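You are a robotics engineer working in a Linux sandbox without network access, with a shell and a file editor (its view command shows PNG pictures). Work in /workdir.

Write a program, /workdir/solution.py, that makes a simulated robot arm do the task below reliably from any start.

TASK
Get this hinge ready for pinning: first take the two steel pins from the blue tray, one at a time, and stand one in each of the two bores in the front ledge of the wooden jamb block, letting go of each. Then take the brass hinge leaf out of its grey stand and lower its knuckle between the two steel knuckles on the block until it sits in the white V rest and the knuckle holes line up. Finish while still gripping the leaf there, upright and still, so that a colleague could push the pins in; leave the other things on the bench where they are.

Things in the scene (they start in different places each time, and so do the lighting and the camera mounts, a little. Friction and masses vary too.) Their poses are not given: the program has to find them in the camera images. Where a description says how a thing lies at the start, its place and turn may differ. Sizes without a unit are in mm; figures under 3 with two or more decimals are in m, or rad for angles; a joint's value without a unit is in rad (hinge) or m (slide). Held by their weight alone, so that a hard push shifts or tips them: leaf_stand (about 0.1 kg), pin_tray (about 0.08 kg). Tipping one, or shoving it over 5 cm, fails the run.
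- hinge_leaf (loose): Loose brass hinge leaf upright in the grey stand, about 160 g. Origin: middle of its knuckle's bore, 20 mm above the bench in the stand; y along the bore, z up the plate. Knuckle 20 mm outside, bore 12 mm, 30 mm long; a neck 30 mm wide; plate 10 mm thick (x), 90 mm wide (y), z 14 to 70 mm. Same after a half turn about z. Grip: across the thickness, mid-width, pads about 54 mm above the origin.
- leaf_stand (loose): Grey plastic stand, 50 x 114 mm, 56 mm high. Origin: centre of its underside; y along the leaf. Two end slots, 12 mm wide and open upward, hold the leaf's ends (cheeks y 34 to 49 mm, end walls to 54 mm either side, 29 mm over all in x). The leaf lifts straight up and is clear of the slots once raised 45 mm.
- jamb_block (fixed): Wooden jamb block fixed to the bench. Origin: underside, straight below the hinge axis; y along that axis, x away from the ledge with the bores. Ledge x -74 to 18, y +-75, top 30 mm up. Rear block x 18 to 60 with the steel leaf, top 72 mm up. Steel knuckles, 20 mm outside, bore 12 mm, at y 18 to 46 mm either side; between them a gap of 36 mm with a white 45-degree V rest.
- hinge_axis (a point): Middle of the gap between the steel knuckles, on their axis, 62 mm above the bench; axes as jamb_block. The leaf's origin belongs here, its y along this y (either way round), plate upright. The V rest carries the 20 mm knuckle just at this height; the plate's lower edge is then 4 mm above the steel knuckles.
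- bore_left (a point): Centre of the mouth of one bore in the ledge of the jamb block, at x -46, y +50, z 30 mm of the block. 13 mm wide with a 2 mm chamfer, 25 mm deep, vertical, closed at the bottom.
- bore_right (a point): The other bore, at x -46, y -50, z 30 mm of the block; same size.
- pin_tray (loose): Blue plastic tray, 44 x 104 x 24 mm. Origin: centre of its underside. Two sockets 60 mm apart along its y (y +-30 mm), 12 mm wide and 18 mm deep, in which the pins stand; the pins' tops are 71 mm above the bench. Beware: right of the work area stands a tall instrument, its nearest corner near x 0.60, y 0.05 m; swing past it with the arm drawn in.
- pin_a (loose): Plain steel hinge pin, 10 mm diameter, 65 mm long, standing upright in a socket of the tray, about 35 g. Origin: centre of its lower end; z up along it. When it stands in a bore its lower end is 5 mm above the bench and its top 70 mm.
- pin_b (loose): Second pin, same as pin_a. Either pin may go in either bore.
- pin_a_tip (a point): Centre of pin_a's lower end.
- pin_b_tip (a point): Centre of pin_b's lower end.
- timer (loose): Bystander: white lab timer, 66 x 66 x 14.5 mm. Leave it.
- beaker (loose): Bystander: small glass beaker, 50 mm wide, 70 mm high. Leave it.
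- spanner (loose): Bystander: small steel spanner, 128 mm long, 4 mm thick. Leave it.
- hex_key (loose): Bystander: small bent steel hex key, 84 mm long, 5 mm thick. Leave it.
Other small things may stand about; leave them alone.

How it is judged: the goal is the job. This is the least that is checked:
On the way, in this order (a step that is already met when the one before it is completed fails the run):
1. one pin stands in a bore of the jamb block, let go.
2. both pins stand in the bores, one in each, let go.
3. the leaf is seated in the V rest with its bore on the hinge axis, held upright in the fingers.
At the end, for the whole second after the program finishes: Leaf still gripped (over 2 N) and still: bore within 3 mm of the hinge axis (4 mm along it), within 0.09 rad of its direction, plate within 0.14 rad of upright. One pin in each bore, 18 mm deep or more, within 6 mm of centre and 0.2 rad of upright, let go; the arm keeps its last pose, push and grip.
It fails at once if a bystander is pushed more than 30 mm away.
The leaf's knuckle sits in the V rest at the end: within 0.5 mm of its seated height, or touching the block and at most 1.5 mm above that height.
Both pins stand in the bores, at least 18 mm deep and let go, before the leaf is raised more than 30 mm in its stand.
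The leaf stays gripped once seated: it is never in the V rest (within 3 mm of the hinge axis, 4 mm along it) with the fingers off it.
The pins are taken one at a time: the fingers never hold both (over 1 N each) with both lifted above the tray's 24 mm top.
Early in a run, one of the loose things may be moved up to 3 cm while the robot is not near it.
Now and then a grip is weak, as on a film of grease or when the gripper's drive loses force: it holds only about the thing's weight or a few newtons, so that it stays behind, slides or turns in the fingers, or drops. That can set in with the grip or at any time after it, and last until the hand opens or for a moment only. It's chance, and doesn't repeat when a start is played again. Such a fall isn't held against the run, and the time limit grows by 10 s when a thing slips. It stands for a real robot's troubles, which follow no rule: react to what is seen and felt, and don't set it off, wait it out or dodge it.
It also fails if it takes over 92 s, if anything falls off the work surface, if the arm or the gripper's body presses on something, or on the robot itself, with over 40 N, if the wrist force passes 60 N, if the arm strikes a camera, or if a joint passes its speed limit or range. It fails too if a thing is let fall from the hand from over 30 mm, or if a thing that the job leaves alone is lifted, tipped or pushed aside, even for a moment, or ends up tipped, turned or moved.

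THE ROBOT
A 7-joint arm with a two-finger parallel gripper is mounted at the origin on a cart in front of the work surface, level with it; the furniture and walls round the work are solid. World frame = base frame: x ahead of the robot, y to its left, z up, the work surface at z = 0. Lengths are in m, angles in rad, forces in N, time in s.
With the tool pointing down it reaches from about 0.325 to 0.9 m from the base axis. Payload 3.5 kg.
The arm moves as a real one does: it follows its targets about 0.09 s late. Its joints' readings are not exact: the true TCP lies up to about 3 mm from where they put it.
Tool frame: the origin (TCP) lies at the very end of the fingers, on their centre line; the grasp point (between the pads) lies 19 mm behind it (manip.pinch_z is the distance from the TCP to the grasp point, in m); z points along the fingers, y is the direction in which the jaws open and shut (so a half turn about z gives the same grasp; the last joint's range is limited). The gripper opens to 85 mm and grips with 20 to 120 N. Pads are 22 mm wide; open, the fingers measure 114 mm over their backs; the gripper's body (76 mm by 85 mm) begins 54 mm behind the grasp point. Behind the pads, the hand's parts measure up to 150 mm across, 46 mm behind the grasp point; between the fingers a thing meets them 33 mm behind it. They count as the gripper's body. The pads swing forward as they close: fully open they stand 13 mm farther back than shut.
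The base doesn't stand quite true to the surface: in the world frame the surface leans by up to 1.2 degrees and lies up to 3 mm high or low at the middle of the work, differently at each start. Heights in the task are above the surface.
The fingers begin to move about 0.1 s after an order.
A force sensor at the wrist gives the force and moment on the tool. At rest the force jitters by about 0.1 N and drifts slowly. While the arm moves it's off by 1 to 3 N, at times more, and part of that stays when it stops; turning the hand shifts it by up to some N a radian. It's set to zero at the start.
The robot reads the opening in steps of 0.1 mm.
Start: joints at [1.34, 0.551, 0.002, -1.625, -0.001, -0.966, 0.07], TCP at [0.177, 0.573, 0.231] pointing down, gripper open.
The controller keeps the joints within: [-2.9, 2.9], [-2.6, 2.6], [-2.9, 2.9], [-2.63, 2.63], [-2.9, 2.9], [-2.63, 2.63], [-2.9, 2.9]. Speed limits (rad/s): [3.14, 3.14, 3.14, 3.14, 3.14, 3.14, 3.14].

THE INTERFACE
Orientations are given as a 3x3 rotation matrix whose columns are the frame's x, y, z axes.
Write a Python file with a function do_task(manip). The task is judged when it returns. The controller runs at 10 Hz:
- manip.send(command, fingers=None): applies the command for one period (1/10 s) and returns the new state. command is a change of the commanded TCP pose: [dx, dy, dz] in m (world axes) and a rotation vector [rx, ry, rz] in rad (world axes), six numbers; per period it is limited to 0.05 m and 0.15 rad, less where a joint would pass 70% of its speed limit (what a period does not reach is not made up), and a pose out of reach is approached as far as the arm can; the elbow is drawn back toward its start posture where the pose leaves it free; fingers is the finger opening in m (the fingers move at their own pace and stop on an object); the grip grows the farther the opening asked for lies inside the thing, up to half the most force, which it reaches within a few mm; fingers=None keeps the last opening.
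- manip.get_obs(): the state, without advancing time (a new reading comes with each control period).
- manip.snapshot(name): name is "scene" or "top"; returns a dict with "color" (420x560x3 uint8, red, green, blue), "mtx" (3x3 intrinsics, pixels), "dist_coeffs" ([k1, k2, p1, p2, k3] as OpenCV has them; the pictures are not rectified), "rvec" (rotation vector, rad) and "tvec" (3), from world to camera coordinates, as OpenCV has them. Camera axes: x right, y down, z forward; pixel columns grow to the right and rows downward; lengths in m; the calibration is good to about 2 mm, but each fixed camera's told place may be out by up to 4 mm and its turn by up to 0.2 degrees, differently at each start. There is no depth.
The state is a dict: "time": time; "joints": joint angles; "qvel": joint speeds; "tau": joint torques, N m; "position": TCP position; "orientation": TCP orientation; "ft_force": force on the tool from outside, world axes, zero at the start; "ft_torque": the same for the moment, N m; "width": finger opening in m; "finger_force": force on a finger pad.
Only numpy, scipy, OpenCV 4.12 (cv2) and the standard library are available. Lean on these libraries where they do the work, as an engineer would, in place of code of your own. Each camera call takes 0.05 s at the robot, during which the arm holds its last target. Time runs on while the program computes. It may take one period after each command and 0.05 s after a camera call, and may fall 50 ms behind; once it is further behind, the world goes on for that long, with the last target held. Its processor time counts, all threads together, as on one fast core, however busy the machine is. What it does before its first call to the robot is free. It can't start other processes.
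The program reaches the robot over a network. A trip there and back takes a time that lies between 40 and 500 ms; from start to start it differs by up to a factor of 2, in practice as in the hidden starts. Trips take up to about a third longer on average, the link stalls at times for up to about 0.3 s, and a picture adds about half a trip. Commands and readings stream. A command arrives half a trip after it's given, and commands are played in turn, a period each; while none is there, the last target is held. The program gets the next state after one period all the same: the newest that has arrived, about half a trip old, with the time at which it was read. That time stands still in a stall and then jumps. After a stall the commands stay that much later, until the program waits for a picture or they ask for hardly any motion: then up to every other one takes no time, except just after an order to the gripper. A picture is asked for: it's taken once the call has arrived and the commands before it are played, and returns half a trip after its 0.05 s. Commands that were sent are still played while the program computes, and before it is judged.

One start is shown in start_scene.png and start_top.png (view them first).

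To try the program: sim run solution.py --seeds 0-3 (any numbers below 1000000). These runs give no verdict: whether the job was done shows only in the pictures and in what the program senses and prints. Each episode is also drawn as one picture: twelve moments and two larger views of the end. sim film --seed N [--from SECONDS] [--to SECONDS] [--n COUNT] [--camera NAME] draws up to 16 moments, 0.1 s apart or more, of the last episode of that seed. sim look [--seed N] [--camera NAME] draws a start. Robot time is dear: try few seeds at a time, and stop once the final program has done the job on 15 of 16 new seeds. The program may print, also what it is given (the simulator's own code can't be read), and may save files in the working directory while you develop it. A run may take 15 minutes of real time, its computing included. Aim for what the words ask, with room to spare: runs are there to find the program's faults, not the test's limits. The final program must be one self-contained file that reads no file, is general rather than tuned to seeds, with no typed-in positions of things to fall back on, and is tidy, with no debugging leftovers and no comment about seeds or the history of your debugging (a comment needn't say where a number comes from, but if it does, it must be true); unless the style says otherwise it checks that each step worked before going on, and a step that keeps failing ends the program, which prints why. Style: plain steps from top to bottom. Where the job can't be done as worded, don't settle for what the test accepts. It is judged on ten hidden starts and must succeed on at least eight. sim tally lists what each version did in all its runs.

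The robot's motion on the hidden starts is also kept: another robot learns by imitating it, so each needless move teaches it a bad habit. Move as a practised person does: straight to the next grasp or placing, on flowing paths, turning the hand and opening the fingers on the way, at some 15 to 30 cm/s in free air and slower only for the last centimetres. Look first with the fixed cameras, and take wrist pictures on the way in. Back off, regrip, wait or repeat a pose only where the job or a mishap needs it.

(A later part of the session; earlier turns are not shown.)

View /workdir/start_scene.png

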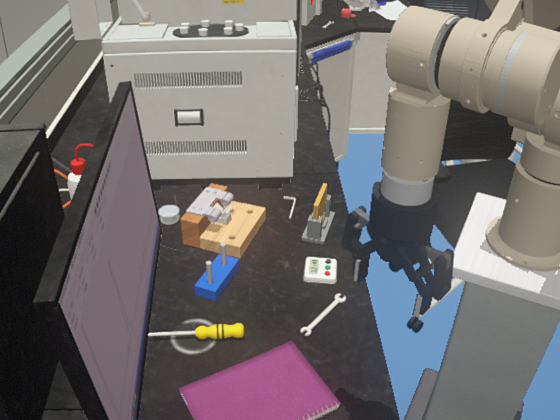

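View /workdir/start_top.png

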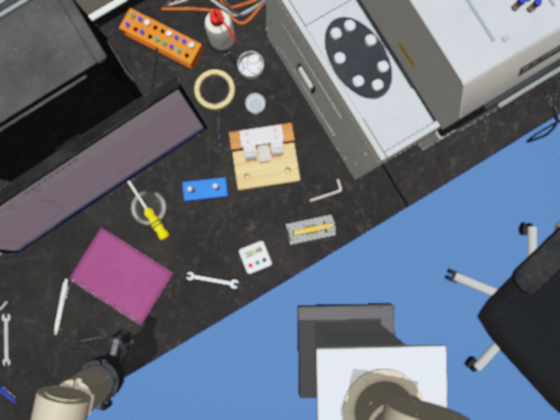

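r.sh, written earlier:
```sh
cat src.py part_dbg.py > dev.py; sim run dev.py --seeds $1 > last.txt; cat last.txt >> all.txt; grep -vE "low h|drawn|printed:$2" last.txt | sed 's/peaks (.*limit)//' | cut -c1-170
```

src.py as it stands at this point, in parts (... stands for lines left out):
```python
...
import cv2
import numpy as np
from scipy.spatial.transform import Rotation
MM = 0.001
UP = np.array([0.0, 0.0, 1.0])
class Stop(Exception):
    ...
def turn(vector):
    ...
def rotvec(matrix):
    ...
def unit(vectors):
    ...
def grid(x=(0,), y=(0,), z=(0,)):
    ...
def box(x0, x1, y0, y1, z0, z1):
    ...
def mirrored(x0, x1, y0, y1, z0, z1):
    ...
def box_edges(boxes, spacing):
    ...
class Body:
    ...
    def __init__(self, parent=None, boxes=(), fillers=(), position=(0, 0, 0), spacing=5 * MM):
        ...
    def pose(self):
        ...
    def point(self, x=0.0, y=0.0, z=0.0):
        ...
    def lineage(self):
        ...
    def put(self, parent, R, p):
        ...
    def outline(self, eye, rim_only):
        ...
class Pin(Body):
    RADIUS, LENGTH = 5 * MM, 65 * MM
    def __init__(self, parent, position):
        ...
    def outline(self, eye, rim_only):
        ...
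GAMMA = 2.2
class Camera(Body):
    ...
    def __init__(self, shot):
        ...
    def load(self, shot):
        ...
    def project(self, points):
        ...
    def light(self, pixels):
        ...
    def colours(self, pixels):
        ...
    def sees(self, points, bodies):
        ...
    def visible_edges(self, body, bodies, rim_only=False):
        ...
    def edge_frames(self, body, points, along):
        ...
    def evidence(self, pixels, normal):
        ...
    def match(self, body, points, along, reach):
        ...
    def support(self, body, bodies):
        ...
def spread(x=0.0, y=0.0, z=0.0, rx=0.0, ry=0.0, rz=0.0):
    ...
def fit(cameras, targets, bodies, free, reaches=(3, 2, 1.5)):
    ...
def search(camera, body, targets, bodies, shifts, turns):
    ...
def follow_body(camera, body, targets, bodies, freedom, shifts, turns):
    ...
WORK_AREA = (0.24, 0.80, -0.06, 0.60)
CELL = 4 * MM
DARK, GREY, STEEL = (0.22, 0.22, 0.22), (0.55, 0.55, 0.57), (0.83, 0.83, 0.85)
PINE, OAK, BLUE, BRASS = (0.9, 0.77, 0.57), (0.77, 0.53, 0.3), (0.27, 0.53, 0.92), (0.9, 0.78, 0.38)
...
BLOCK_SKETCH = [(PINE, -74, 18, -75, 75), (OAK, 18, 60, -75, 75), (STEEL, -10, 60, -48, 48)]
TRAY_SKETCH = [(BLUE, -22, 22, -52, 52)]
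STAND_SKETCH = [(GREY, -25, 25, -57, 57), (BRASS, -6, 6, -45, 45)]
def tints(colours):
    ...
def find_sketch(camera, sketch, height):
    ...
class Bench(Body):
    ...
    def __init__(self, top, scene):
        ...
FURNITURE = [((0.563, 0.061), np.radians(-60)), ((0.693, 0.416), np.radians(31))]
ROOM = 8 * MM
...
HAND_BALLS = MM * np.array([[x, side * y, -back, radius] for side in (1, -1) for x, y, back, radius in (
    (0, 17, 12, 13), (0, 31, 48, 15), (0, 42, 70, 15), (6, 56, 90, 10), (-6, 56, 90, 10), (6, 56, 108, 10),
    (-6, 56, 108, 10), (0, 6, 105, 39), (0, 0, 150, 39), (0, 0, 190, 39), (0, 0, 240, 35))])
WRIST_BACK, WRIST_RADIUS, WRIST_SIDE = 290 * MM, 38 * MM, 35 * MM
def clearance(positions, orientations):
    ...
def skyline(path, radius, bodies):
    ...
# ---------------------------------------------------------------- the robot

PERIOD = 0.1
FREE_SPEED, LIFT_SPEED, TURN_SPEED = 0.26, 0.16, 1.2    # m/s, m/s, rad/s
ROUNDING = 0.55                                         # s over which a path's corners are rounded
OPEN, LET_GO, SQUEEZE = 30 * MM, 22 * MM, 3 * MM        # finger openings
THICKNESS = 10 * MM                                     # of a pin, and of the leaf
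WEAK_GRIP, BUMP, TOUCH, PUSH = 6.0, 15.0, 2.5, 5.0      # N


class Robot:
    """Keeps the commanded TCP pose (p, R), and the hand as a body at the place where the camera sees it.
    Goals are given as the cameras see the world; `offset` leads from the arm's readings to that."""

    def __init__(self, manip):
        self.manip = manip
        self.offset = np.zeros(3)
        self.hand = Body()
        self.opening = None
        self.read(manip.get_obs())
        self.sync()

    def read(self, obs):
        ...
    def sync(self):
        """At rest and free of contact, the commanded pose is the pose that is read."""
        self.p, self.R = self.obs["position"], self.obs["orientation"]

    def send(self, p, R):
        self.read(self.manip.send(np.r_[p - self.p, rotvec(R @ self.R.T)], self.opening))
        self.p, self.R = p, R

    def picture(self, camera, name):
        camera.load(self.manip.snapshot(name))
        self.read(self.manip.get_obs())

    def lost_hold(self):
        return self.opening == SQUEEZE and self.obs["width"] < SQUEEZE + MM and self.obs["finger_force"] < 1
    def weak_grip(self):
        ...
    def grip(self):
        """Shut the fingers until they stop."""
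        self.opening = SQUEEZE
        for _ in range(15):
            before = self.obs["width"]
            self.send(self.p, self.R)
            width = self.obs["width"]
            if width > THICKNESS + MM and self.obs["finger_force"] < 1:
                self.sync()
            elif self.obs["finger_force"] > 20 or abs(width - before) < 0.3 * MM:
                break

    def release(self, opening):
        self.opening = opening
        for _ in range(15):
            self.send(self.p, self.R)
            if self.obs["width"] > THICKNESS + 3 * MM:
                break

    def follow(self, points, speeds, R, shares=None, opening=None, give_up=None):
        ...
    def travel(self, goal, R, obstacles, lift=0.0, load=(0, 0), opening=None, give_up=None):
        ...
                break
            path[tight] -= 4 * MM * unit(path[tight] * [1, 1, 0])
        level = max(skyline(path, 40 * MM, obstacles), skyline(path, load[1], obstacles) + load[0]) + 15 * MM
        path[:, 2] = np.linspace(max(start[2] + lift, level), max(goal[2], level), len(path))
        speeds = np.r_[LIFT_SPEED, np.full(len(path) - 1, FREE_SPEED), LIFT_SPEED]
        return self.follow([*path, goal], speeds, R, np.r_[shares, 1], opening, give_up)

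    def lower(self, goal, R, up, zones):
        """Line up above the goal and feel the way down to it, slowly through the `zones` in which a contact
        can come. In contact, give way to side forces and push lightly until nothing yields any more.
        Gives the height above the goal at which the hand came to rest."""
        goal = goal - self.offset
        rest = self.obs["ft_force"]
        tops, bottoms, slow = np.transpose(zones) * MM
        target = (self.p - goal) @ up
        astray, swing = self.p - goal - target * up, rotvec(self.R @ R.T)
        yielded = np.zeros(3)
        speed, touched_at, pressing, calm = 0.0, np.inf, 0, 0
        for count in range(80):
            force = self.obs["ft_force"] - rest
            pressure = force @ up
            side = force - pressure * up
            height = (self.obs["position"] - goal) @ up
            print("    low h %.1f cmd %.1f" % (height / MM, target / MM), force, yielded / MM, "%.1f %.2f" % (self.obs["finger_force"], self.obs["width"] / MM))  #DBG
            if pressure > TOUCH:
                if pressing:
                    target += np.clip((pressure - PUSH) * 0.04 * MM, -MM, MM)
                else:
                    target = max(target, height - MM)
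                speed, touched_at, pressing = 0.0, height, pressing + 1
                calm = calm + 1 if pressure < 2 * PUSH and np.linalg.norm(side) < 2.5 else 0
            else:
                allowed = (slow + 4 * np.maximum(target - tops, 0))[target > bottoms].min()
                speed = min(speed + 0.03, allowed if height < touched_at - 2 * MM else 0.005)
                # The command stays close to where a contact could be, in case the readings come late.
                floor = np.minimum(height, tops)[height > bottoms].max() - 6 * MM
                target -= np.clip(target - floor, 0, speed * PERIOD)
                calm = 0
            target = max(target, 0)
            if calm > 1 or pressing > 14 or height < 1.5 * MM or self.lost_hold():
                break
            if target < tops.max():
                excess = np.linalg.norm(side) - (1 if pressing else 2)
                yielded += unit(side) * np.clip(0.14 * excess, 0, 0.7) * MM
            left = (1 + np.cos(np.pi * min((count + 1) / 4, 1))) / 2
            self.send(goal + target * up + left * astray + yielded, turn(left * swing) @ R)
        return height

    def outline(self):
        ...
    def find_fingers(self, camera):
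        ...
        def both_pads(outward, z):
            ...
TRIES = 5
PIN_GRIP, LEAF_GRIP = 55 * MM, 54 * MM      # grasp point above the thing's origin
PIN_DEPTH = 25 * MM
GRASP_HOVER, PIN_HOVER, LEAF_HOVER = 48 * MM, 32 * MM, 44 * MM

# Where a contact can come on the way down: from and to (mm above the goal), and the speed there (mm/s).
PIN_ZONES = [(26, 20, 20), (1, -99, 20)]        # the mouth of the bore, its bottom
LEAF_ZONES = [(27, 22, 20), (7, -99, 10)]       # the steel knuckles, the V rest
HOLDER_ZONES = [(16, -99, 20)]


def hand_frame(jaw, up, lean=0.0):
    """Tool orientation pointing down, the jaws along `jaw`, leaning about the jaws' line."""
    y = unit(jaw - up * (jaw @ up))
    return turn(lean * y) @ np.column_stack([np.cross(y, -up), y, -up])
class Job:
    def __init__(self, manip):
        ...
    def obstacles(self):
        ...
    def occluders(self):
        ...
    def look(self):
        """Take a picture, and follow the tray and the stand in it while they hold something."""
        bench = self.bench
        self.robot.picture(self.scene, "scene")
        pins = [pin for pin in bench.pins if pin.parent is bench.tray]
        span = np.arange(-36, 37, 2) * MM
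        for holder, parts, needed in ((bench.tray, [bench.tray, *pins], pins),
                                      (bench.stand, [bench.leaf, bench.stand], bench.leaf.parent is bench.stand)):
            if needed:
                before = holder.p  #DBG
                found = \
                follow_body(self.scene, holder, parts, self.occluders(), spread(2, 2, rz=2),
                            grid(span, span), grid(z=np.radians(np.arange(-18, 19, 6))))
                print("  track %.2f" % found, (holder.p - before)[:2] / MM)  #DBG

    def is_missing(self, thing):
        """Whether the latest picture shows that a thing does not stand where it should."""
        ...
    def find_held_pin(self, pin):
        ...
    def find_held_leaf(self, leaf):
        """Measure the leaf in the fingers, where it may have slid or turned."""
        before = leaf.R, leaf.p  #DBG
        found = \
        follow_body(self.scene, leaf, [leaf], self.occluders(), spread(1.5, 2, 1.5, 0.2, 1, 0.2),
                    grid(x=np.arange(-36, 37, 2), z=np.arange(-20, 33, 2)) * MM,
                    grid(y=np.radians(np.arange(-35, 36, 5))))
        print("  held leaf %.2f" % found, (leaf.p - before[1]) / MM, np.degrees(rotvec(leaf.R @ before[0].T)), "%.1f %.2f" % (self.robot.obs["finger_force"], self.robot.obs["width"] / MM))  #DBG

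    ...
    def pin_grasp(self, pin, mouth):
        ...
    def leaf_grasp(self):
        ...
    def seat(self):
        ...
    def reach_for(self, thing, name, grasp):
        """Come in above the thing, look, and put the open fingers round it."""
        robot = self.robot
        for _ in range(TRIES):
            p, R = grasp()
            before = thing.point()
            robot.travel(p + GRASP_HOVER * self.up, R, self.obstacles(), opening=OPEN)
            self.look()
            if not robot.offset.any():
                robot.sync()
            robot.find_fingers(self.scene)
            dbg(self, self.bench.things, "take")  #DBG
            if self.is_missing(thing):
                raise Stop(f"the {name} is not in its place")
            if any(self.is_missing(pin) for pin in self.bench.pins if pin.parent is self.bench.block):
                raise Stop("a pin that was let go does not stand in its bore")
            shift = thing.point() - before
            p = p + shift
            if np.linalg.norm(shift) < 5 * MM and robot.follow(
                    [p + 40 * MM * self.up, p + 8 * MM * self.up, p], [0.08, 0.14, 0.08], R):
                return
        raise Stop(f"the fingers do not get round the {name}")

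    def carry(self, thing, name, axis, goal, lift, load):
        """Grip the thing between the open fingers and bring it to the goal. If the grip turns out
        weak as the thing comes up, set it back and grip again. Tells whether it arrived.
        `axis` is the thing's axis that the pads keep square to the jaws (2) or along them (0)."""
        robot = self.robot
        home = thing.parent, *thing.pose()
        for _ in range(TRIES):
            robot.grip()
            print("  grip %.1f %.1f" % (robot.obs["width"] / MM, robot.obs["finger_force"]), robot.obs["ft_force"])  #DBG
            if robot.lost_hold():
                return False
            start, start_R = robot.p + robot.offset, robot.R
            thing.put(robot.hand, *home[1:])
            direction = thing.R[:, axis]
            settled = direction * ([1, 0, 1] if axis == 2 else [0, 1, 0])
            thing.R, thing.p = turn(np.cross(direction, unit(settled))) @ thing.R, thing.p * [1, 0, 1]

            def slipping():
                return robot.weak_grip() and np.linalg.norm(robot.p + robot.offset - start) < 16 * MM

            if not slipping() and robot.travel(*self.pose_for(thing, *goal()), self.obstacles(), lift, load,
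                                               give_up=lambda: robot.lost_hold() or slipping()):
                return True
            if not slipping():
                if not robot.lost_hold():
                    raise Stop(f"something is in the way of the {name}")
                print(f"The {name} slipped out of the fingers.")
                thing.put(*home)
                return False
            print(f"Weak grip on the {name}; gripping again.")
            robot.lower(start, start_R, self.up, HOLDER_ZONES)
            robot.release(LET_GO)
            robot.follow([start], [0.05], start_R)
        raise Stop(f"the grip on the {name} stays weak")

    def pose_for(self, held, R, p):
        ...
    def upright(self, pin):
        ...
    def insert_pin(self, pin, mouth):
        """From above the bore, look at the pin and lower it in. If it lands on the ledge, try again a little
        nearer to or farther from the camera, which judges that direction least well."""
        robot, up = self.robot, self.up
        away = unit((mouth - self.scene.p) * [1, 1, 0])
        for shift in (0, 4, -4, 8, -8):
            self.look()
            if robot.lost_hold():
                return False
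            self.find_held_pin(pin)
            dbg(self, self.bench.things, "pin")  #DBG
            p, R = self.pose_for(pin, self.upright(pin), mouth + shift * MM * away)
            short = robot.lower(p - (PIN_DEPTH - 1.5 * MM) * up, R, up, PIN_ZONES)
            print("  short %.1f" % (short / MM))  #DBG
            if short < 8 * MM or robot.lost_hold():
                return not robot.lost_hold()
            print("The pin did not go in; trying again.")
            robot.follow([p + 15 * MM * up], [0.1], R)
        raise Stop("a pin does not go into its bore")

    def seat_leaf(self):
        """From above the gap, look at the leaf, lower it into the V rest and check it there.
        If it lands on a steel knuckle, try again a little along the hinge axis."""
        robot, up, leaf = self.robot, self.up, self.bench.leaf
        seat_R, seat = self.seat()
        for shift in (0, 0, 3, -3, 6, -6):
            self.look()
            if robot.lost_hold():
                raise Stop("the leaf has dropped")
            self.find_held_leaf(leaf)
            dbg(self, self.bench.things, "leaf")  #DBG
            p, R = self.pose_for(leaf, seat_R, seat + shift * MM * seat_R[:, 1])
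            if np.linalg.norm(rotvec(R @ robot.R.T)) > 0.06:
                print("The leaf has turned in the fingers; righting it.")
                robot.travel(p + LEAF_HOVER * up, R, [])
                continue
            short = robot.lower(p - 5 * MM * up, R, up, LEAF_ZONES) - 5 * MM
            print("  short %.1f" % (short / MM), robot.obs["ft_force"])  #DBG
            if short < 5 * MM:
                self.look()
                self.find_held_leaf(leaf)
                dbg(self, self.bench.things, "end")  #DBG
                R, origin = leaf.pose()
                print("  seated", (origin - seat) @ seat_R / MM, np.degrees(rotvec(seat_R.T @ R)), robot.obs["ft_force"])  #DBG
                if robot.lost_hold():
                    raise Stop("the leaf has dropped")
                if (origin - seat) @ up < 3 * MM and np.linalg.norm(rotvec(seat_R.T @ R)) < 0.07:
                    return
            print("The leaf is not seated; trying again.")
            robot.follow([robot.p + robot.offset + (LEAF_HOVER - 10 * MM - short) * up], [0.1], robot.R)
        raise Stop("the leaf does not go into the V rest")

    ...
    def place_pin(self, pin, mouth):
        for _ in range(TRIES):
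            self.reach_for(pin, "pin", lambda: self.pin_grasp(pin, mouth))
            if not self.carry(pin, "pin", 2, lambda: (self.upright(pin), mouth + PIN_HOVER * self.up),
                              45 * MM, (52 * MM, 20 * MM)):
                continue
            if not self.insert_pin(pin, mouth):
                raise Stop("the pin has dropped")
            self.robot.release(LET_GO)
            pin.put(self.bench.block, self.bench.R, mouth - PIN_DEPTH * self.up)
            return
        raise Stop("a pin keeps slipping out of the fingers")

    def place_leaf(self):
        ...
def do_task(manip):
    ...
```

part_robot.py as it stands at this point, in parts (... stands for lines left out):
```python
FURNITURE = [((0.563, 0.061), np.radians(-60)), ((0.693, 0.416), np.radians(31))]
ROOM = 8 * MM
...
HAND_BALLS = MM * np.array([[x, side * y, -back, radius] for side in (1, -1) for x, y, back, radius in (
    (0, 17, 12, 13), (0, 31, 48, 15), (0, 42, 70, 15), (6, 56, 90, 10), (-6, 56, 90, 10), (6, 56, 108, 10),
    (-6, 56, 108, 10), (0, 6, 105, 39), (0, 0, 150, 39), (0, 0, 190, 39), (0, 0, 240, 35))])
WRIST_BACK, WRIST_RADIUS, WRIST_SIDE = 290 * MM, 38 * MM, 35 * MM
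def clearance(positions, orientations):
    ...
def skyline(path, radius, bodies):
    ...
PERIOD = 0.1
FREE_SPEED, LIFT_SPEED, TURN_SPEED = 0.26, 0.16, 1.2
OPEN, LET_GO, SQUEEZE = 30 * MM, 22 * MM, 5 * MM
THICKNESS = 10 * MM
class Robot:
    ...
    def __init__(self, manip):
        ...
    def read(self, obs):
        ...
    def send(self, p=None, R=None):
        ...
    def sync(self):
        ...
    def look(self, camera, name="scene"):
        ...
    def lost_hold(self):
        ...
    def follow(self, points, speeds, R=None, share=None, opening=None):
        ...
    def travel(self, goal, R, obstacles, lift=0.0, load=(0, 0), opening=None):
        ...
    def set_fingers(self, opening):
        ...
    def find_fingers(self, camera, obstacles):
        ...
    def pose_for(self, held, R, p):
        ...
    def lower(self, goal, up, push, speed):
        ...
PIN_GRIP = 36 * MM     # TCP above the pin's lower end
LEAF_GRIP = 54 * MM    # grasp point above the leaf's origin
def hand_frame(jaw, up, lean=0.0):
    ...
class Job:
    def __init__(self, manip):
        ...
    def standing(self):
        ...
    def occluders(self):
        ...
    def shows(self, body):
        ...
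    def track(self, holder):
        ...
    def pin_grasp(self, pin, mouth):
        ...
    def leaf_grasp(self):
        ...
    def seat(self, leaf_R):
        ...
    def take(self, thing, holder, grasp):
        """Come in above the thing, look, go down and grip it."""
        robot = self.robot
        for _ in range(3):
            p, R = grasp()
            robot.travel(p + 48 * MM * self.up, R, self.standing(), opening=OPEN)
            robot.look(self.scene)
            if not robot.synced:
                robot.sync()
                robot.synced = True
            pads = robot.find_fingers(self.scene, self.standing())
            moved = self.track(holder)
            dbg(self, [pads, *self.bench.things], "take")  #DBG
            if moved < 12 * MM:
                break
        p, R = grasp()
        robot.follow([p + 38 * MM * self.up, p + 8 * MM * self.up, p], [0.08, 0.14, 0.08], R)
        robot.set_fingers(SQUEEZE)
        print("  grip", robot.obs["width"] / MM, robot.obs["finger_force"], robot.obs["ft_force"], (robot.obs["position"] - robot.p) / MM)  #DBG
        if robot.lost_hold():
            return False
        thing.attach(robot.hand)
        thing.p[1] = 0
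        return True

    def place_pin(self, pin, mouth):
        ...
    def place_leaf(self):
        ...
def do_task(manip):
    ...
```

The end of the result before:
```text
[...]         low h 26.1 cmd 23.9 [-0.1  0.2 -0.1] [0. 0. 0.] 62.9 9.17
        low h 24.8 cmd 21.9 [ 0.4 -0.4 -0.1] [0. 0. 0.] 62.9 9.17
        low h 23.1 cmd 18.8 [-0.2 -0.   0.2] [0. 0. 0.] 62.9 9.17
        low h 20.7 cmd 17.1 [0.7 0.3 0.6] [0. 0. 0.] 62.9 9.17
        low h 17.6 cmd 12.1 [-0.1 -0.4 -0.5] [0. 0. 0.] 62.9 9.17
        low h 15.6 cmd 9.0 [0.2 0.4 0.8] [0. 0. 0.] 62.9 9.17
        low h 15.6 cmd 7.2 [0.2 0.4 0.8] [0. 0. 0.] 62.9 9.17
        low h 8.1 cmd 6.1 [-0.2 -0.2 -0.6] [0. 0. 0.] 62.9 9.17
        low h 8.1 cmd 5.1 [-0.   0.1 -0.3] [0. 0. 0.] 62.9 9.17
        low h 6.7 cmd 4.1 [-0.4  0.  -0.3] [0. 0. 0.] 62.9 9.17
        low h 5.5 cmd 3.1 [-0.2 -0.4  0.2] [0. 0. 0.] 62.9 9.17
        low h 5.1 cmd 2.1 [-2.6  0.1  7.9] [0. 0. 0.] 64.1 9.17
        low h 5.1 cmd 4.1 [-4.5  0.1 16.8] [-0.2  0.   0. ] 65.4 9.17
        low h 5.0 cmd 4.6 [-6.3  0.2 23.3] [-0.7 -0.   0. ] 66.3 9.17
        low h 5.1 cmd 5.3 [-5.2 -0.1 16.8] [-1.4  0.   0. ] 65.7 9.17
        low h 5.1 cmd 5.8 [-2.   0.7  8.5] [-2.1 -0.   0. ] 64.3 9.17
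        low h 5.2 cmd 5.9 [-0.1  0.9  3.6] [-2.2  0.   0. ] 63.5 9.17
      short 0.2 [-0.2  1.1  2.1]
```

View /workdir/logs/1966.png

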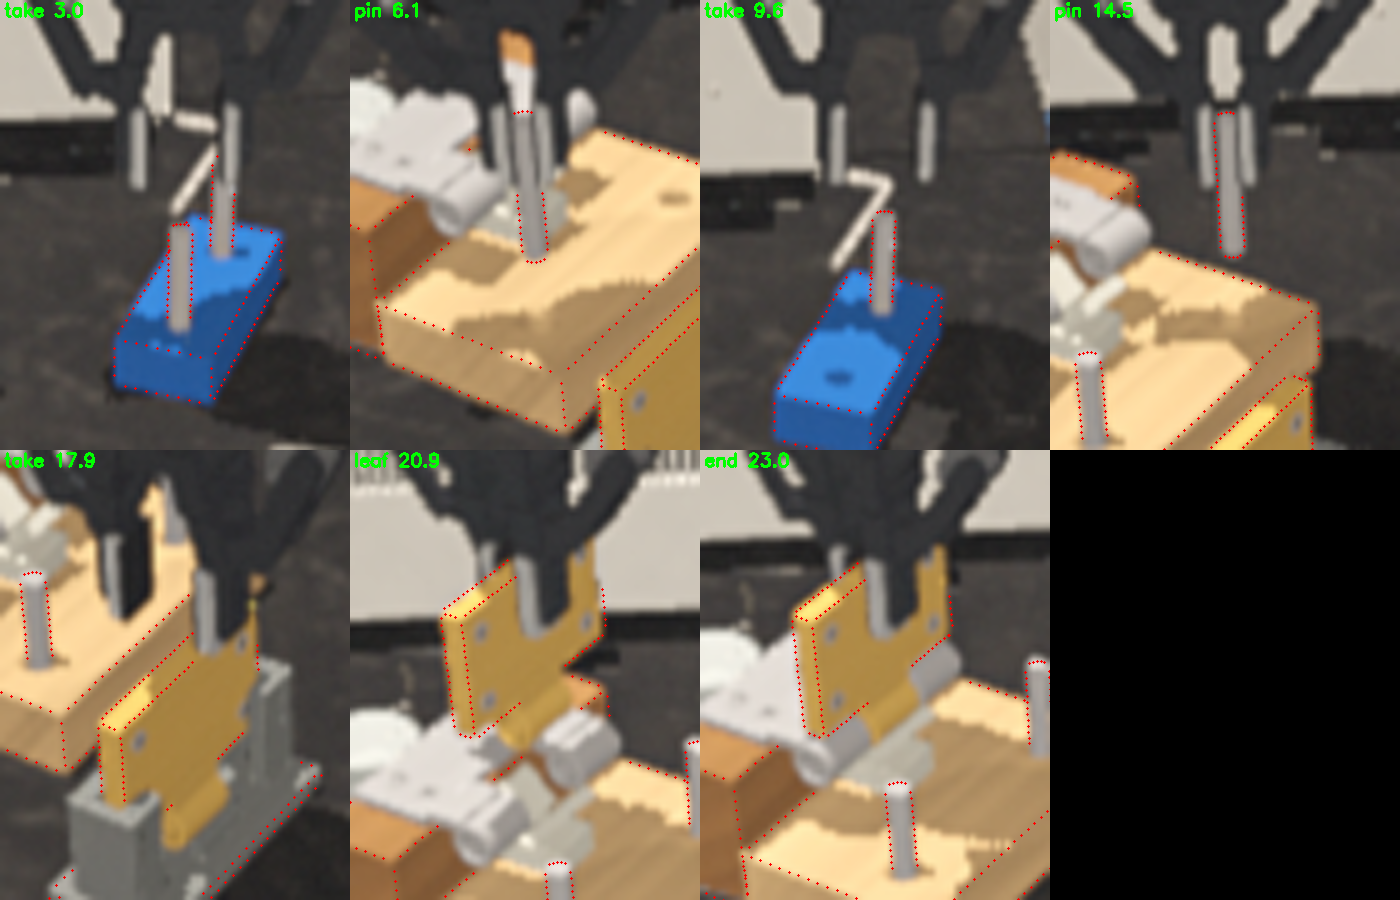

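```bash
cd /workdir; python3 - <<'E'
s=open('src.py').read()
def rep(a,b,n=1):
    global s
    assert s.count(a)==n,(a,s.count(a)); s=s.replace(a,b)
rep("6.0, 15.0, 2.5, 5.0  ","6.0, 15.0, 2.5, 7.0  ")
rep('''    def lower(self, goal, R, up, zones):''','''    def lower(self, goal, R, up, zones, near=0.0):''')
rep('''        can come. In contact, give way to side forces and push lightly until nothing yields any more.
        Gives the height above the goal at which the hand came to rest."""''','''        can come. A contact `near` the goal ends the move; at any other, give way to side forces and push
        lightly until nothing yields any more. Gives the height above the goal at which the move ended."""''')
rep('''calm = calm + 1 if pressure < 2 * PUSH and np.linalg.norm(side) < 2.5 else 0''','''calm = calm + 1 if pressure < 2 * PUSH and np.linalg.norm(side) < 0.28 * pressure else 0''')
rep('''                speed = min(speed + 0.03, allowed if height < touched_at - 2 * MM else 0.005)
''','''                speed = min(speed + 0.03, allowed if height < touched_at - 1.5 * MM else 0.007)
''')
rep('''                target -= np.clip(target - floor, 0, speed * PERIOD)
''','''                speed = np.clip((target - floor) / PERIOD, 0, speed)
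                target -= speed * PERIOD
''')
rep('''            if calm > 1 or pressing > 14 or height < 1.5 * MM or self.lost_hold():
''','''            if calm > 1 or pressing > 15 or height < (near if pressure > TOUCH else 0) or height < 1.5 * MM \\
                    or self.lost_hold():
''')
rep('''            if calm > 1 or pressing > 15 or height < (near if pressure > TOUCH else 0) or height < 1.5 * MM \\
                    or self.lost_hold():
''','''            arrived = height < 1.5 * MM or (pressure > TOUCH and height < near)
            if arrived or calm > 1 or pressing > 15 or self.lost_hold():
''')
rep("(1 if pressing else 2)","(0.7 if pressing else 2)")
rep("np.clip(0.14 * excess, 0, 0.7)","np.clip(0.2 * excess, 0, 0.8)")
rep('''            before = self.obs["width"]
            self.send(self.p, self.R)
            width = self.obs["width"]
            if width > THICKNESS + MM and self.obs["finger_force"] < 1:
                self.sync()
            elif self.obs["finger_force"] > 20 or abs(width - before) < 0.3 * MM:
                break
''','''            before = self.obs
            self.wait()
            width, force = self.obs["width"], self.obs["finger_force"]
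            if width > THICKNESS + MM and force < 1:
                self.sync()
            elif force > 20 or (self.obs["time"] > before["time"] and abs(width - before["width"]) < 0.3 * MM):
                break
''')
rep('''            self.send(self.p, self.R)
            if self.obs["width"] > THICKNESS + 3''','''            self.wait()
            if self.obs["width"] > THICKNESS + 3''')
rep('''    def picture(self''','''    def wait(self):
        self.send(self.p, self.R)

    def picture(self''')
rep('''            robot.lower(start, start_R, self.up, HOLDER_ZONES)
''','''            robot.wait()    # for the arm to stop rising
            robot.lower(start, start_R, self.up, HOLDER_ZONES, near=np.inf)
''')
rep("HOLDER_ZONES = [(16, -99, 20)]","HOLDER_ZONES = [(16, -99, 15)]                  # a thing that has slid meets its holder early")
rep("robot.follow([start], [0.05], start_R)","robot.follow([start], [0.1], start_R)")
rep("R, up, PIN_ZONES)","R, up, PIN_ZONES, near=8 * MM)")
rep("spread(1.5, 2, 1.5, 0.2, 1, 0.2)","spread(0.7, 2, 2, 0.2, 1, 0.2)")
rep('''        self.read(manip.get_obs())
        self.sync()
''','''        self.read(manip.get_obs())
        self.p, self.R = self.obs["position"], self.obs["orientation"]
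        self.synced = False
''')
rep('''        """At rest and free of contact, the commanded pose is the pose that is read."""
        self.p, self.R = self.obs["position"], self.obs["orientation"]
''','''        """Once the arm has moved and is at rest and free of contact, the commanded pose is the one that is read."""
        self.p, self.R = self.obs["position"], self.obs["orientation"]
        self.synced = True
''')
rep("if not robot.offset.any():","if not robot.synced:")
rep('''            robot.travel(p + GRASP_HOVER * self.up, R, self.obstacles(), opening=OPEN)
''','''            if not robot.travel(p + GRASP_HOVER * self.up, R, self.obstacles(), opening=OPEN):
                raise Stop(f"something blocks the way to the {name}")
''')
rep('''            if any(self.is_missing(pin) for pin in self.bench.pins if pin.parent is self.bench.block):
                raise Stop("a pin that was let go does not stand in its bore")
''','')
rep('''(holder.p - before)[:2] / MM)  #DBG
''','''(holder.p - before)[:2] / MM)  #DBG
        if any(self.is_missing(pin) for pin in bench.pins if pin.parent is bench.block):
            raise Stop("a pin that has left the fingers does not stand in its bore")
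''')
rep('''"""Take a picture, and follow the tray and the stand in it while they hold something."""''','''"""Take a picture, follow the tray and the stand while they hold something, and check the placed pins."""''')
rep('''            if robot.lost_hold():
                return False
            self.find_held_pin''','''            if robot.lost_hold():
                return
            self.find_held_pin''')
rep("                return not robot.lost_hold()\n","                return\n")
rep('''            if not self.insert_pin(pin, mouth):
                raise Stop("the pin has dropped")
''','''            self.insert_pin(pin, mouth)
''')
open('src.py','w').write(s)
E
cat > inject.py <<'E'

_J=Job.__init__
def _init(self,manip):
    _J(self,manip);b=self.bench
    b.tray.p=b.tray.p+[.02,-.02,0];b.tray.R=turn([0,0,.17])@b.tray.R
    b.stand.p=b.stand.p+[-.015,.025,0];b.stand.R=turn([0,0,-.15])@b.stand.R
Job.__init__=_init
_F=Job.find_held_pin;_n=[0]
def _f(self,pin):
    if _n[0] in(0,): pin.p=pin.p+[.0065,0,0]
    _n[0]+=1;_F(self,pin)
Job.find_held_pin=_f
_L=Job.find_held_leaf;_m=[0]
def _l(self,leaf):
    _L(self,leaf)
    if _m[0]==0: leaf.p=leaf.p+[.005,0,0]
    _m[0]+=1
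Job.find_held_leaf=_l
_W=Robot.weak_grip;_k=[0]
def _w(self):
    if self.opening==SQUEEZE and _n[0]>=2 and self.hand.p[2]<.075 and self.obs['width']>.0088:
        _k[0]+=1
        if 4<=_k[0]<=5: return True
    return _W(self)
Robot.weak_grip=_w
E
cat src.py inject.py part_dbg.py > inj.py; sim run inj.py --seeds 20,21 > last.txt; grep -vE "low h|there (0.9|1)" last.txt
```

```text
seed 20: ran (41.46 s, 0.39 s of it while the program computed)
  peaks (forces smoothed over 0.04 s; joint_speed as a share of its limit): {'wrist_N': 29.59, 'joint_speed': 0.26}
  printed:
      search 0.21 -> 1.00 [-20.1  20.2   0. ]
      track 1.00 [-20.1  20.2]
      search 0.50 -> 0.92 [ 14.9 -25.1   0. ]
      track 0.92 [ 14.9 -25.1]
      fingers 0.21 [5.5 2.  0. ] [0. 0. 0.]
    take t=3.1
      track 1.00 [0. 0.]
      track 0.92 [0.  0.1]
      fingers 0.19 [-0.5  2.   0. ] [-4.4 -3.4  1.7]
    take t=3.8
      grip 8.0 58.8 [-1.7 -0.6  4.9]
      track 1.00 [-0.5 -0.4]
      track 0.95 [ 0.2 -0. ]
      held pin 0.61 slide -6 [ 8.  -0.1 36.7] 58.5 8.03
    pin t=6.7
      short 22.9
    The pin did not go in; trying again.
      track 1.00 [ 0. -0.]
      track 0.95 [0. 0.]
      held pin 0.66 slide -5 [ 8.   0.3 36.8] 58.7 8.03
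    pin t=8.7
      short 22.9
    The pin did not go in; trying again.
      track 1.00 [-0.  0.]
      track 0.95 [ 0.  -0.1]
      held pin 0.72 slide -5 [ 8.   0.5 36.6] 58.5 8.03
    pin t=10.5
      short -0.5
      track 1.00 [-0.  -0.1]
      track 0.95 [-0.3  0. ]
      fingers 0.19 [-1.5 -1.   0. ] [-3.5 -4.1  3.4]
    take t=14.4
      grip 8.0 58.4 [-1.2 -0.4 -0.2]
      track 0.97 [0.3 0. ]
      held pin 0.80 slide 0 [ 0.2 -2.1 35.9] 58.4 8.03
    pin t=17.1
      short 1.4
      leaf grasp [0. 0.] 67
      track 0.96 [ 0.1 -0.2]
      there nan [-0.2  0.2  0. ]
      there nan [0. 0. 0.]
      fingers 0.15 [1. 0. 0.] [-2.4 -3.   2.6]
    take t=20.6
      grip 9.2 62.1 [-1.4 -0.  -0.2]
    Weak grip on the leaf; gripping again.
      grip 9.3 59.6 [-0.8 -0.3 -1.1]
      search 0.67 -> 0.90 [-0.6 -0.3  3. ]
      held leaf 0.90 [-0.6 -0.3  3. ] [-0.2 -0.8 -0.4] 65.0 8.96
    leaf t=25.6
      short 21.1 [0.3 0.1 2.4]
    The leaf is not seated; trying again.
      held leaf 0.97 [-0.5 -2.1 -1.7] [-0.1 -0.  -0.1] 65.4 8.96
    leaf t=27.4
      short 23.1 [ 0.8 -0.1  3.1]
    The leaf is not seated; trying again.
      held leaf 0.89 [-0.2 -0.5 -0.8] [-0.  -0.2 -0.1] 65.2 8.96
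    leaf t=29.1
      short 4.0 [-0.8  0.   9.4]
      held leaf 0.95 [0.  0.2 0.7] [-0.  -0.2 -0.1] 68.0 8.96
    end t=32.3
      seated [-3.5  2.8  3.2] [-0.2 -0.2  0.1] [-3.  -0.2 17. ]
    The leaf is not seated; trying again.
      held leaf 0.89 [-0.1 -0.  -0.3] [-0.  -0.  -0.1] 65.2 8.96
    leaf t=33.2
      short 23.8 [ 0.5 -0.5  5.1]
    The leaf is not seated; trying again.
      held leaf 0.92 [-0.1  0.2 -0.1] [-0.  -0.2 -0.1] 65.2 8.96
    leaf t=35.0
      short 3.8 [-1.  -0.2  8.7]
      held leaf 0.95 [0.1 0.2 0.8] [ 0. -0. -0.] 66.3 8.96
    end t=37.7
      seated [-3.4  6.4  3. ] [ 0.  -0.3  0.1] [ 0.6 -0.2  5.6]
    The leaf is not seated; trying again.
      held leaf 0.89 [-0.1  0.2 -0.7] [-0.   0.1 -0.1] 65.2 8.96
    leaf t=38.6
      short 23.8 [-0.2  0.7  5.2]
    The leaf is not seated; trying again.
    Stopped: the leaf does not go into the V rest
    log logs/2110
    GRIPEVENTS ['25.1s 59>43.3N', '25.2s 43>9.5N', '25.3s 9>64.9N']
seed 21: ran (43.97 s, 0.43 s of it while the program computed)
  peaks (forces smoothed over 0.04 s; joint_speed as a share of its limit): {'wrist_N': 24.01, 'joint_speed': 0.24}
  printed:
      search 0.23 -> 0.98 [-20.1  20.2   0. ]
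      track 0.98 [-20.1  20.2]
      search 0.23 -> 1.00 [ 15.  -25.7   0. ]
      track 1.00 [ 15.  -25.7]
      fingers 0.12 [-1.5  2.   0. ] [0. 0. 0.]
    take t=3.6
      track 0.98 [0. 0.]
      track 1.00 [-0.1 -0.1]
      fingers 0.14 [-0.5  0.   0. ] [ 1.8 -0.3  1.7]
    take t=4.4
      grip 7.9 58.6 [-0.8  0.7  4.9]
      track 0.98 [-0.5 -0. ]
      track 0.95 [ 0. -0.]
      held pin 0.65 slide -8 [16.6 -1.2 35.9] 58.5 7.93
    pin t=8.1
      short 21.2
    The pin did not go in; trying again.
      track 0.98 [-0.  0.]
      track 0.95 [-0.  0.]
      held pin 0.78 slide -9 [16.6 -0.5 35.9] 58.6 7.93
    pin t=10.1
      short 21.3
    The pin did not go in; trying again.
      track 0.98 [-0.  0.]
      track 0.97 [ 0. -0.]
      held pin 0.69 slide -9 [16.6  0.2 35.9] 58.6 7.93
    pin t=11.9
      short -0.6
      track 0.98 [ 0.1 -0.2]
      track 0.94 [-0.   0.1]
      fingers 0.11 [-0.5  0.   0. ] [ 2.2 -0.1  1.7]
    take t=15.5
      grip 7.9 58.7 [-0.6  0.4  4.1]
      track 0.97 [ 0.  -0.1]
      held pin 0.81 slide -1 [23.3  0.7 30.9] 58.5 7.93
    pin t=18.6
      short 0.0
      leaf grasp [0. 0.] 114
      track 0.98 [ 0.4 -0.2]
      fingers 0.16 [1. 1. 0.] [2.7 0.1 1.7]
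    take t=21.8
      grip 9.3 59.7 [0.5 0.5 0.1]
    Weak grip on the leaf; gripping again.
      grip 9.3 58.5 [-0.1 -0.3 -0.7]
      there 0.74 [-0.1 -0.  -0. ]
      held leaf 0.82 [-0.4 -0.9 -1.4] [-0.1 -0.6 -0.1] 58.6 9.27
    leaf t=27.4
      short 19.9 [-1.8 -0.4  6.7]
    The leaf is not seated; trying again.
      there 0.71 [ 0.2 -0.3  0. ]
      held leaf 0.87 [-0.7 -2.6 -2.4] [-0.1  0.3 -0.1] 58.8 9.27
    leaf t=29.2
      short 2.8 [-0.6 -1.7 10.8]
      there 0.84 [ 0.  -0.2  0. ]
      held leaf 0.93 [-0.2 -0.  -0.4] [-0.1 -0.3 -0.1] 60.9 9.27
    end t=32.1
      seated [-4.   1.2  3.3] [-0.3 -0.1  0.1] [-0.3 -1.1 11.4]
    The leaf is not seated; trying again.
      there 0.71 [0.6 0.2 0. ]
      held leaf 0.84 [-0.2 -0.1 -0.5] [-0.1 -0.3 -0.1] 58.8 9.27
    leaf t=33.0
      short 3.9 [-0.1 -0.2  8.6]
      there 0.74 [-0.1 -0.1 -0. ]
      held leaf 0.98 [-0.1 -0.  -0.2] [-0.1 -0.3 -0. ] 60.0 9.27
    end t=35.7
      seated [-4.2  3.1  4.1] [-0.2 -0.3  0. ] [ 0.9 -0.1  6.5]
    The leaf is not seated; trying again.
      there 0.77 [ 0.  -0.2  0. ]
      held leaf 0.85 [-0.1  0.   0. ] [-0.1 -0.1 -0. ] 58.8 9.27
    leaf t=36.6
      short 24.3 [1.8 0.3 8.3]
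    The leaf is not seated; trying again.
      there 0.68 [ 0.1 -0.2  0. ]
      held leaf 0.80 [-0.1 -0.7  0.7] [-0.1 -0.  -0. ] 58.8 9.27
    leaf t=38.0
      short 3.6 [0.1 0.3 4.6]
      there 0.68 [ 0.2  0.1 -0. ]
      held leaf 0.94 [-0.1  0.8 -0.8] [-0. -0. -0.] 59.9 9.27
    end t=40.3
      seated [-4.1  5.5  4.4] [ 0.1 -0.3  0. ] [1.4 0.2 5.6]
    The leaf is not seated; trying again.
      there 0.81 [ 0.  -0.2  0. ]
      held leaf 0.85 [-0.   0.2  0.3] [-0.1 -0.1 -0. ] 58.8 9.27
    leaf t=41.2
      short 24.3 [1.5 0.8 6.7]
    The leaf is not seated; trying again.
    Stopped: the leaf does not go into the V rest
    log logs/2111
    GRIPEVENTS ['5.7s 13>58.6N', '16.8s 13>58.7N']
seed 20 drawn, picture: /workdir/pics/film_43_20.png
seed 21 drawn, picture: /workdir/pics/film_43_21.png
2 run
```

```bash
cd /workdir; python3 - <<'E'
s=open('src.py').read()
def rep(a,b,n=1):
    global s
    assert s.count(a)==n,(a,s.count(a)); s=s.replace(a,b)
rep("if short < 5 * MM:","if short < 9 * MM:")
rep('''                if (origin - seat) @ up < 3 * MM and np.linalg.norm(rotvec(seat_R.T @ R)) < 0.07:
''','''                # The picture shows best the miss across both the line of sight and the hinge axis.
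                miss = (origin - seat) @ unit(np.cross(seat - self.scene.p, seat_R[:, 1]))
                print("  miss %.1f" % (miss / MM))  #DBG
                if abs(miss) < 2 * MM and np.linalg.norm(rotvec(seat_R.T @ R)) < 0.07:
''')
open('src.py','w').write(s)
E
cat src.py inject.py part_dbg.py > inj.py; sim run inj.py --seeds 21 | grep -vE "low h|there|track" | tail -14; sh r.sh 100-107 "|track (0.[89]|1)|there (0.[89]|1|nan)|take t|pin t|leaf t|grip [789]|fingers 0.[12]|end t|grasp .0. 0|Both"
```

```text
    The leaf is not seated; trying again.
      search 0.71 -> 0.89 [-2.8 -1.8 -3.6]
      held leaf 0.89 [-2.8 -1.8 -3.6] [-0.3 -1.4 -0.3] 46.0 9.48
    leaf t=29.0
      short 0.3 [-1.1 -0.3  4.8]
      held leaf 0.90 [-0.3  0.5 -2. ] [-0.1 -0.2 -0.1] 48.3 9.48
    end t=31.4
      seated [-2.5 -0.1  2. ] [-0.1 -0.1  0.1] [-0.3 -0.2  5. ]
      miss -0.4
    Both pins stand in their bores, and the leaf is held in the V rest.
    log logs/2167
    GRIPEVENTS ['26.0s 59>47.2N']
seed 21 drawn, picture: /workdir/pics/film_44_21.png
1 run
seed 100: ran (22.96 s, 0.34 s of it while the program computed)
  : {'wrist_N': 11.51, 'joint_speed': 0.28}
      held pin 0.73 slide -2 [ 1.2 -0.6 35.5] 58.4 8.03
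      short 0.9
      held pin 0.84 slide 0 [-0.1 -0.2 36.4] 58.4 8.03
      short 1.1
      held leaf 0.77 [-0.3 -0.3 -1. ] [-0.1 -0.5 -0.1] 61.3 9.27
      short 0.5 [ 0.5 -0.4  7.3]
      held leaf 0.91 [0.1 1.2 0. ] [-0.  -0.1  0. ] 62.6 9.27
      seated [-0.6  0.3  0.5] [-0.  -0.1 -0. ] [ 0.6 -0.1  7.5]
      miss -0.1
    log logs/2193
    GRIPEVENTS []
seed 101: ran (21.74 s, 0.29 s of it while the program computed)
  : {'wrist_N': 11.02, 'joint_speed': 0.3}
      held pin 0.73 slide -3 [-1.3  0.2 38. ] 58.7 7.83
      short 0.6
      held pin 0.62 slide 1 [ 0.1 -1.4 34.7] 58.4 8.03
      short -0.1
      held leaf 0.79 [-0.3 -2.  -0.8] [-0.1 -0.5 -0.1] 60.4 9.17
      short 1.2 [-0.2  0.1  1.5]
      held leaf 0.88 [0.1 1.5 0.6] [-0.   0.2 -0. ] 60.8 9.17
      seated [-0.5 -0.1  0.6] [ 0.2 -0.2  0. ] [0.8 0.2 1. ]
      miss -0.0
    log logs/2200
    GRIPEVENTS []
seed 102: ran (21.71 s, 0.33 s of it while the program computed)
  : {'wrist_N': 14.25, 'joint_speed': 0.31}
      held pin 0.90 slide -1 [ 0.4 -0.6 38.6] 58.7 7.83
      short -0.7
      track nan [0. 0.]
      held pin 0.90 slide 2 [-0.  -1.2 35.7] 58.4 7.93
      short 0.0
      held leaf 0.81 [-0.   0.3  0.5] [-0.1 -0.9 -0.1] 59.9 9.17
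      short -0.6 [-0.2 -0.5  4.9]
      held leaf 0.96 [-0.1  0.4 -0.6] [-0.  -0.2 -0. ] 61.0 9.17
      seated [-0.2 -0.1 -0. ] [-0.2 -0.2  0. ] [ 0.6 -0.   3.9]
      miss -0.1
    log logs/2198
    GRIPEVENTS ['3.8s 12>58.8N', '9.9s 13>58.6N']
seed 103: ran (23.22 s, 0.29 s of it while the program computed)
  : {'wrist_N': 8.85, 'joint_speed': 0.27}
      held pin 0.85 slide -1 [ 0.9 -0.6 36.3] 58.5 7.72
      short 0.1
      held pin 0.95 slide 1 [ 0.2 -0.8 35.8] 58.5 7.83
      short 1.0
      fingers 0.09 [ 2. -1.  0.] [ 1.1 -0.1  0.9]
      search 0.75 -> 0.82 [ 1.5 -0.2  4.1]
      held leaf 0.75 [-0.  -1.2  1.4] [-0.1 -0.4 -0.1] 65.0 8.86
      short 0.9 [-0.3  0.   3.8]
      held leaf 0.81 [0.1 0.8 0.9] [-0.  -0.1 -0.1] 65.9 8.96
      seated [-0.5 -0.1 -0. ] [-0.1 -0.2  0. ] [ 0.7 -0.   3. ]
      miss -0.5
    log logs/2199
    GRIPEVENTS []
seed 104: ran (24.58 s, 0.33 s of it while the program computed)
  : {'wrist_N': 20.4, 'joint_speed': 0.28}
      held pin 0.74 slide -1 [-0.4 -0.4 36.7] 58.5 7.93
      short 0.1
    Weak grip on the pin; gripping again.
      held pin 0.85 slide 1 [ 0.1 -0.4 35.7] 58.5 7.93
      short 1.3
      held leaf 0.88 [-0.3 -0.1 -1.3] [-0.  -0.4 -0.1] 60.2 9.17
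      short 0.8 [-0.6 -0.1  4.6]
      held leaf 0.93 [0.1 0.6 0.6] [-0.  -0.2 -0. ] 60.5 9.17
      seated [-0.7 -0.1  0.8] [-0.2 -0.2  0. ] [ 3.2 -0.6  0.4]
      miss 0.0
    log logs/2233
    GRIPEVENTS ['4.2s 12>58.8N', '10.4s 59>9.9N', '10.5s 10>0.9N']
seed 105: ran (36.43 s, 0.31 s of it while the program computed)
  : {'wrist_N': 46.61, 'joint_speed': 0.28}
      search 0.47 -> 0.96 [  1.5 -20.8   0. ]
      search 0.57 -> 0.82 [ -2.1 -12.4   0. ]
      held pin 0.78 slide -1 [ 0.2 -2.2 37.2] 58.4 8.24
      short 21.0
    The pin did not go in; trying again.
      held pin 0.91 slide 0 [ 0.1 -1.2 36.7] 58.4 8.24
      short 21.5
    The pin did not go in; trying again.
      held pin 1.00 slide 1 [ 0.1 -1.3 36.3] 58.4 8.24
      short 21.7
    The pin did not go in; trying again.
      held pin 1.00 slide 1 [ 0.1 -1.4 36.2] 58.4 8.24
      short 21.9
    The pin did not go in; trying again.
      held pin 1.00 slide 1 [ 0.1 -1.4 36. ] 58.4 8.24
      short 0.0
      there 0.70 [ 4.5  4.5 -0. ]
      track nan [0. 0.]
      there 0.68 [4.5 4.2 0. ]
      held pin 0.58 slide 0 [ 0.  -0.5 35.2] 58.4 8.34
      short 20.1
    The pin did not go in; trying again.
      track nan [0. 0.]
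      there 0.68 [4.5 4.1 0. ]
      held pin 0.63 slide 1 [ 0.  -1.1 35.2] 58.5 8.34
      short 20.0
    The pin did not go in; trying again.
      track nan [0. 0.]
      there 0.71 [ 4.5  4.1 -0. ]
      held pin 0.63 slide 1 [ 0.  -1.1 35.2] 58.5 8.34
      short 20.0
    The pin did not go in; trying again.
      track nan [0. 0.]
      there 0.71 [4.5 4.2 0. ]
      held pin 0.94 slide 1 [ 0.  -1.6 35.3] 58.4 8.34
      short 19.9
    The pin did not go in; trying again.
      track nan [0. 0.]
      there 0.71 [4.4 4.  0. ]
      held pin 0.91 slide 2 [ 0.  -1.7 35.2] 58.5 8.34
      short 20.0
    The pin did not go in; trying again.
    Stopped: a pin does not go into its bore
    log logs/2242
    GRIPEVENTS []
seed 106: ran (23.43 s, 0.3 s of it while the program computed)
  : {'wrist_N': 12.53, 'joint_speed': 0.43}
      held pin 0.75 slide 0 [ 0.7  0.2 36.1] 10.9 9.48
      short 1.1
      there 0.77 [ 1.3  0.9 -0. ]
      there 0.74 [1.4 1.  0. ]
      held pin 0.79 slide 0 [ 0.1 -0.9 35.7] 58.4 8.03
      short 0.6
      fingers 0.04 [ 0. -1.  0.] [-1.7 -2.4  2.5]
      there 0.77 [ 1.4  1.  -0. ]
      held leaf 0.97 [-0.2  0.8 -1.3] [-0.1 -0.6 -0.1] 62.2 9.27
      short 0.9 [-0.9 -0.1  4.3]
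      there 0.77 [ 1.3  0.9 -0. ]
      held leaf 0.98 [-0.   1.  -0.1] [-0.1 -0.4 -0.1] 62.9 9.27
      seated [-0.5 -0.2  1.1] [-0.4 -0.2  0. ] [ 1.  -1.2  3. ]
      miss 0.3
    log logs/2250
    GRIPEVENTS ['5.6s 58>17.6N', '14.4s 58>14.2N', '14.5s 14>2.9N', '14.6s 3>59.0N']
seed 107: ran (21.63 s, 0.33 s of it while the program computed)
  : {'wrist_N': 12.36, 'joint_speed': 0.29}
      held pin 0.83 slide 0 [ 0.4  0.  38.2] 59.0 7.93
      short 0.8
      held pin 0.85 slide 0 [ 0.  -1.5 35.9] 58.4 8.03
      short 0.6
      held leaf 0.85 [-0.   0.7  0.2] [-0.  -0.8 -0.1] 59.8 9.27
      short -0.4 [-0.3  0.5  5.9]
      held leaf 0.93 [-0.1  0.3 -0.9] [-0.  -0.4 -0. ] 60.6 9.27
      seated [-0.4 -0.3  0.5] [-0.4 -0.2  0. ] [1.3 0.5 3.5]
      miss -0.0
    log logs/2258
    GRIPEVENTS ['4.1s 13>59.0N', '9.9s 14>58.7N']
8 run
```

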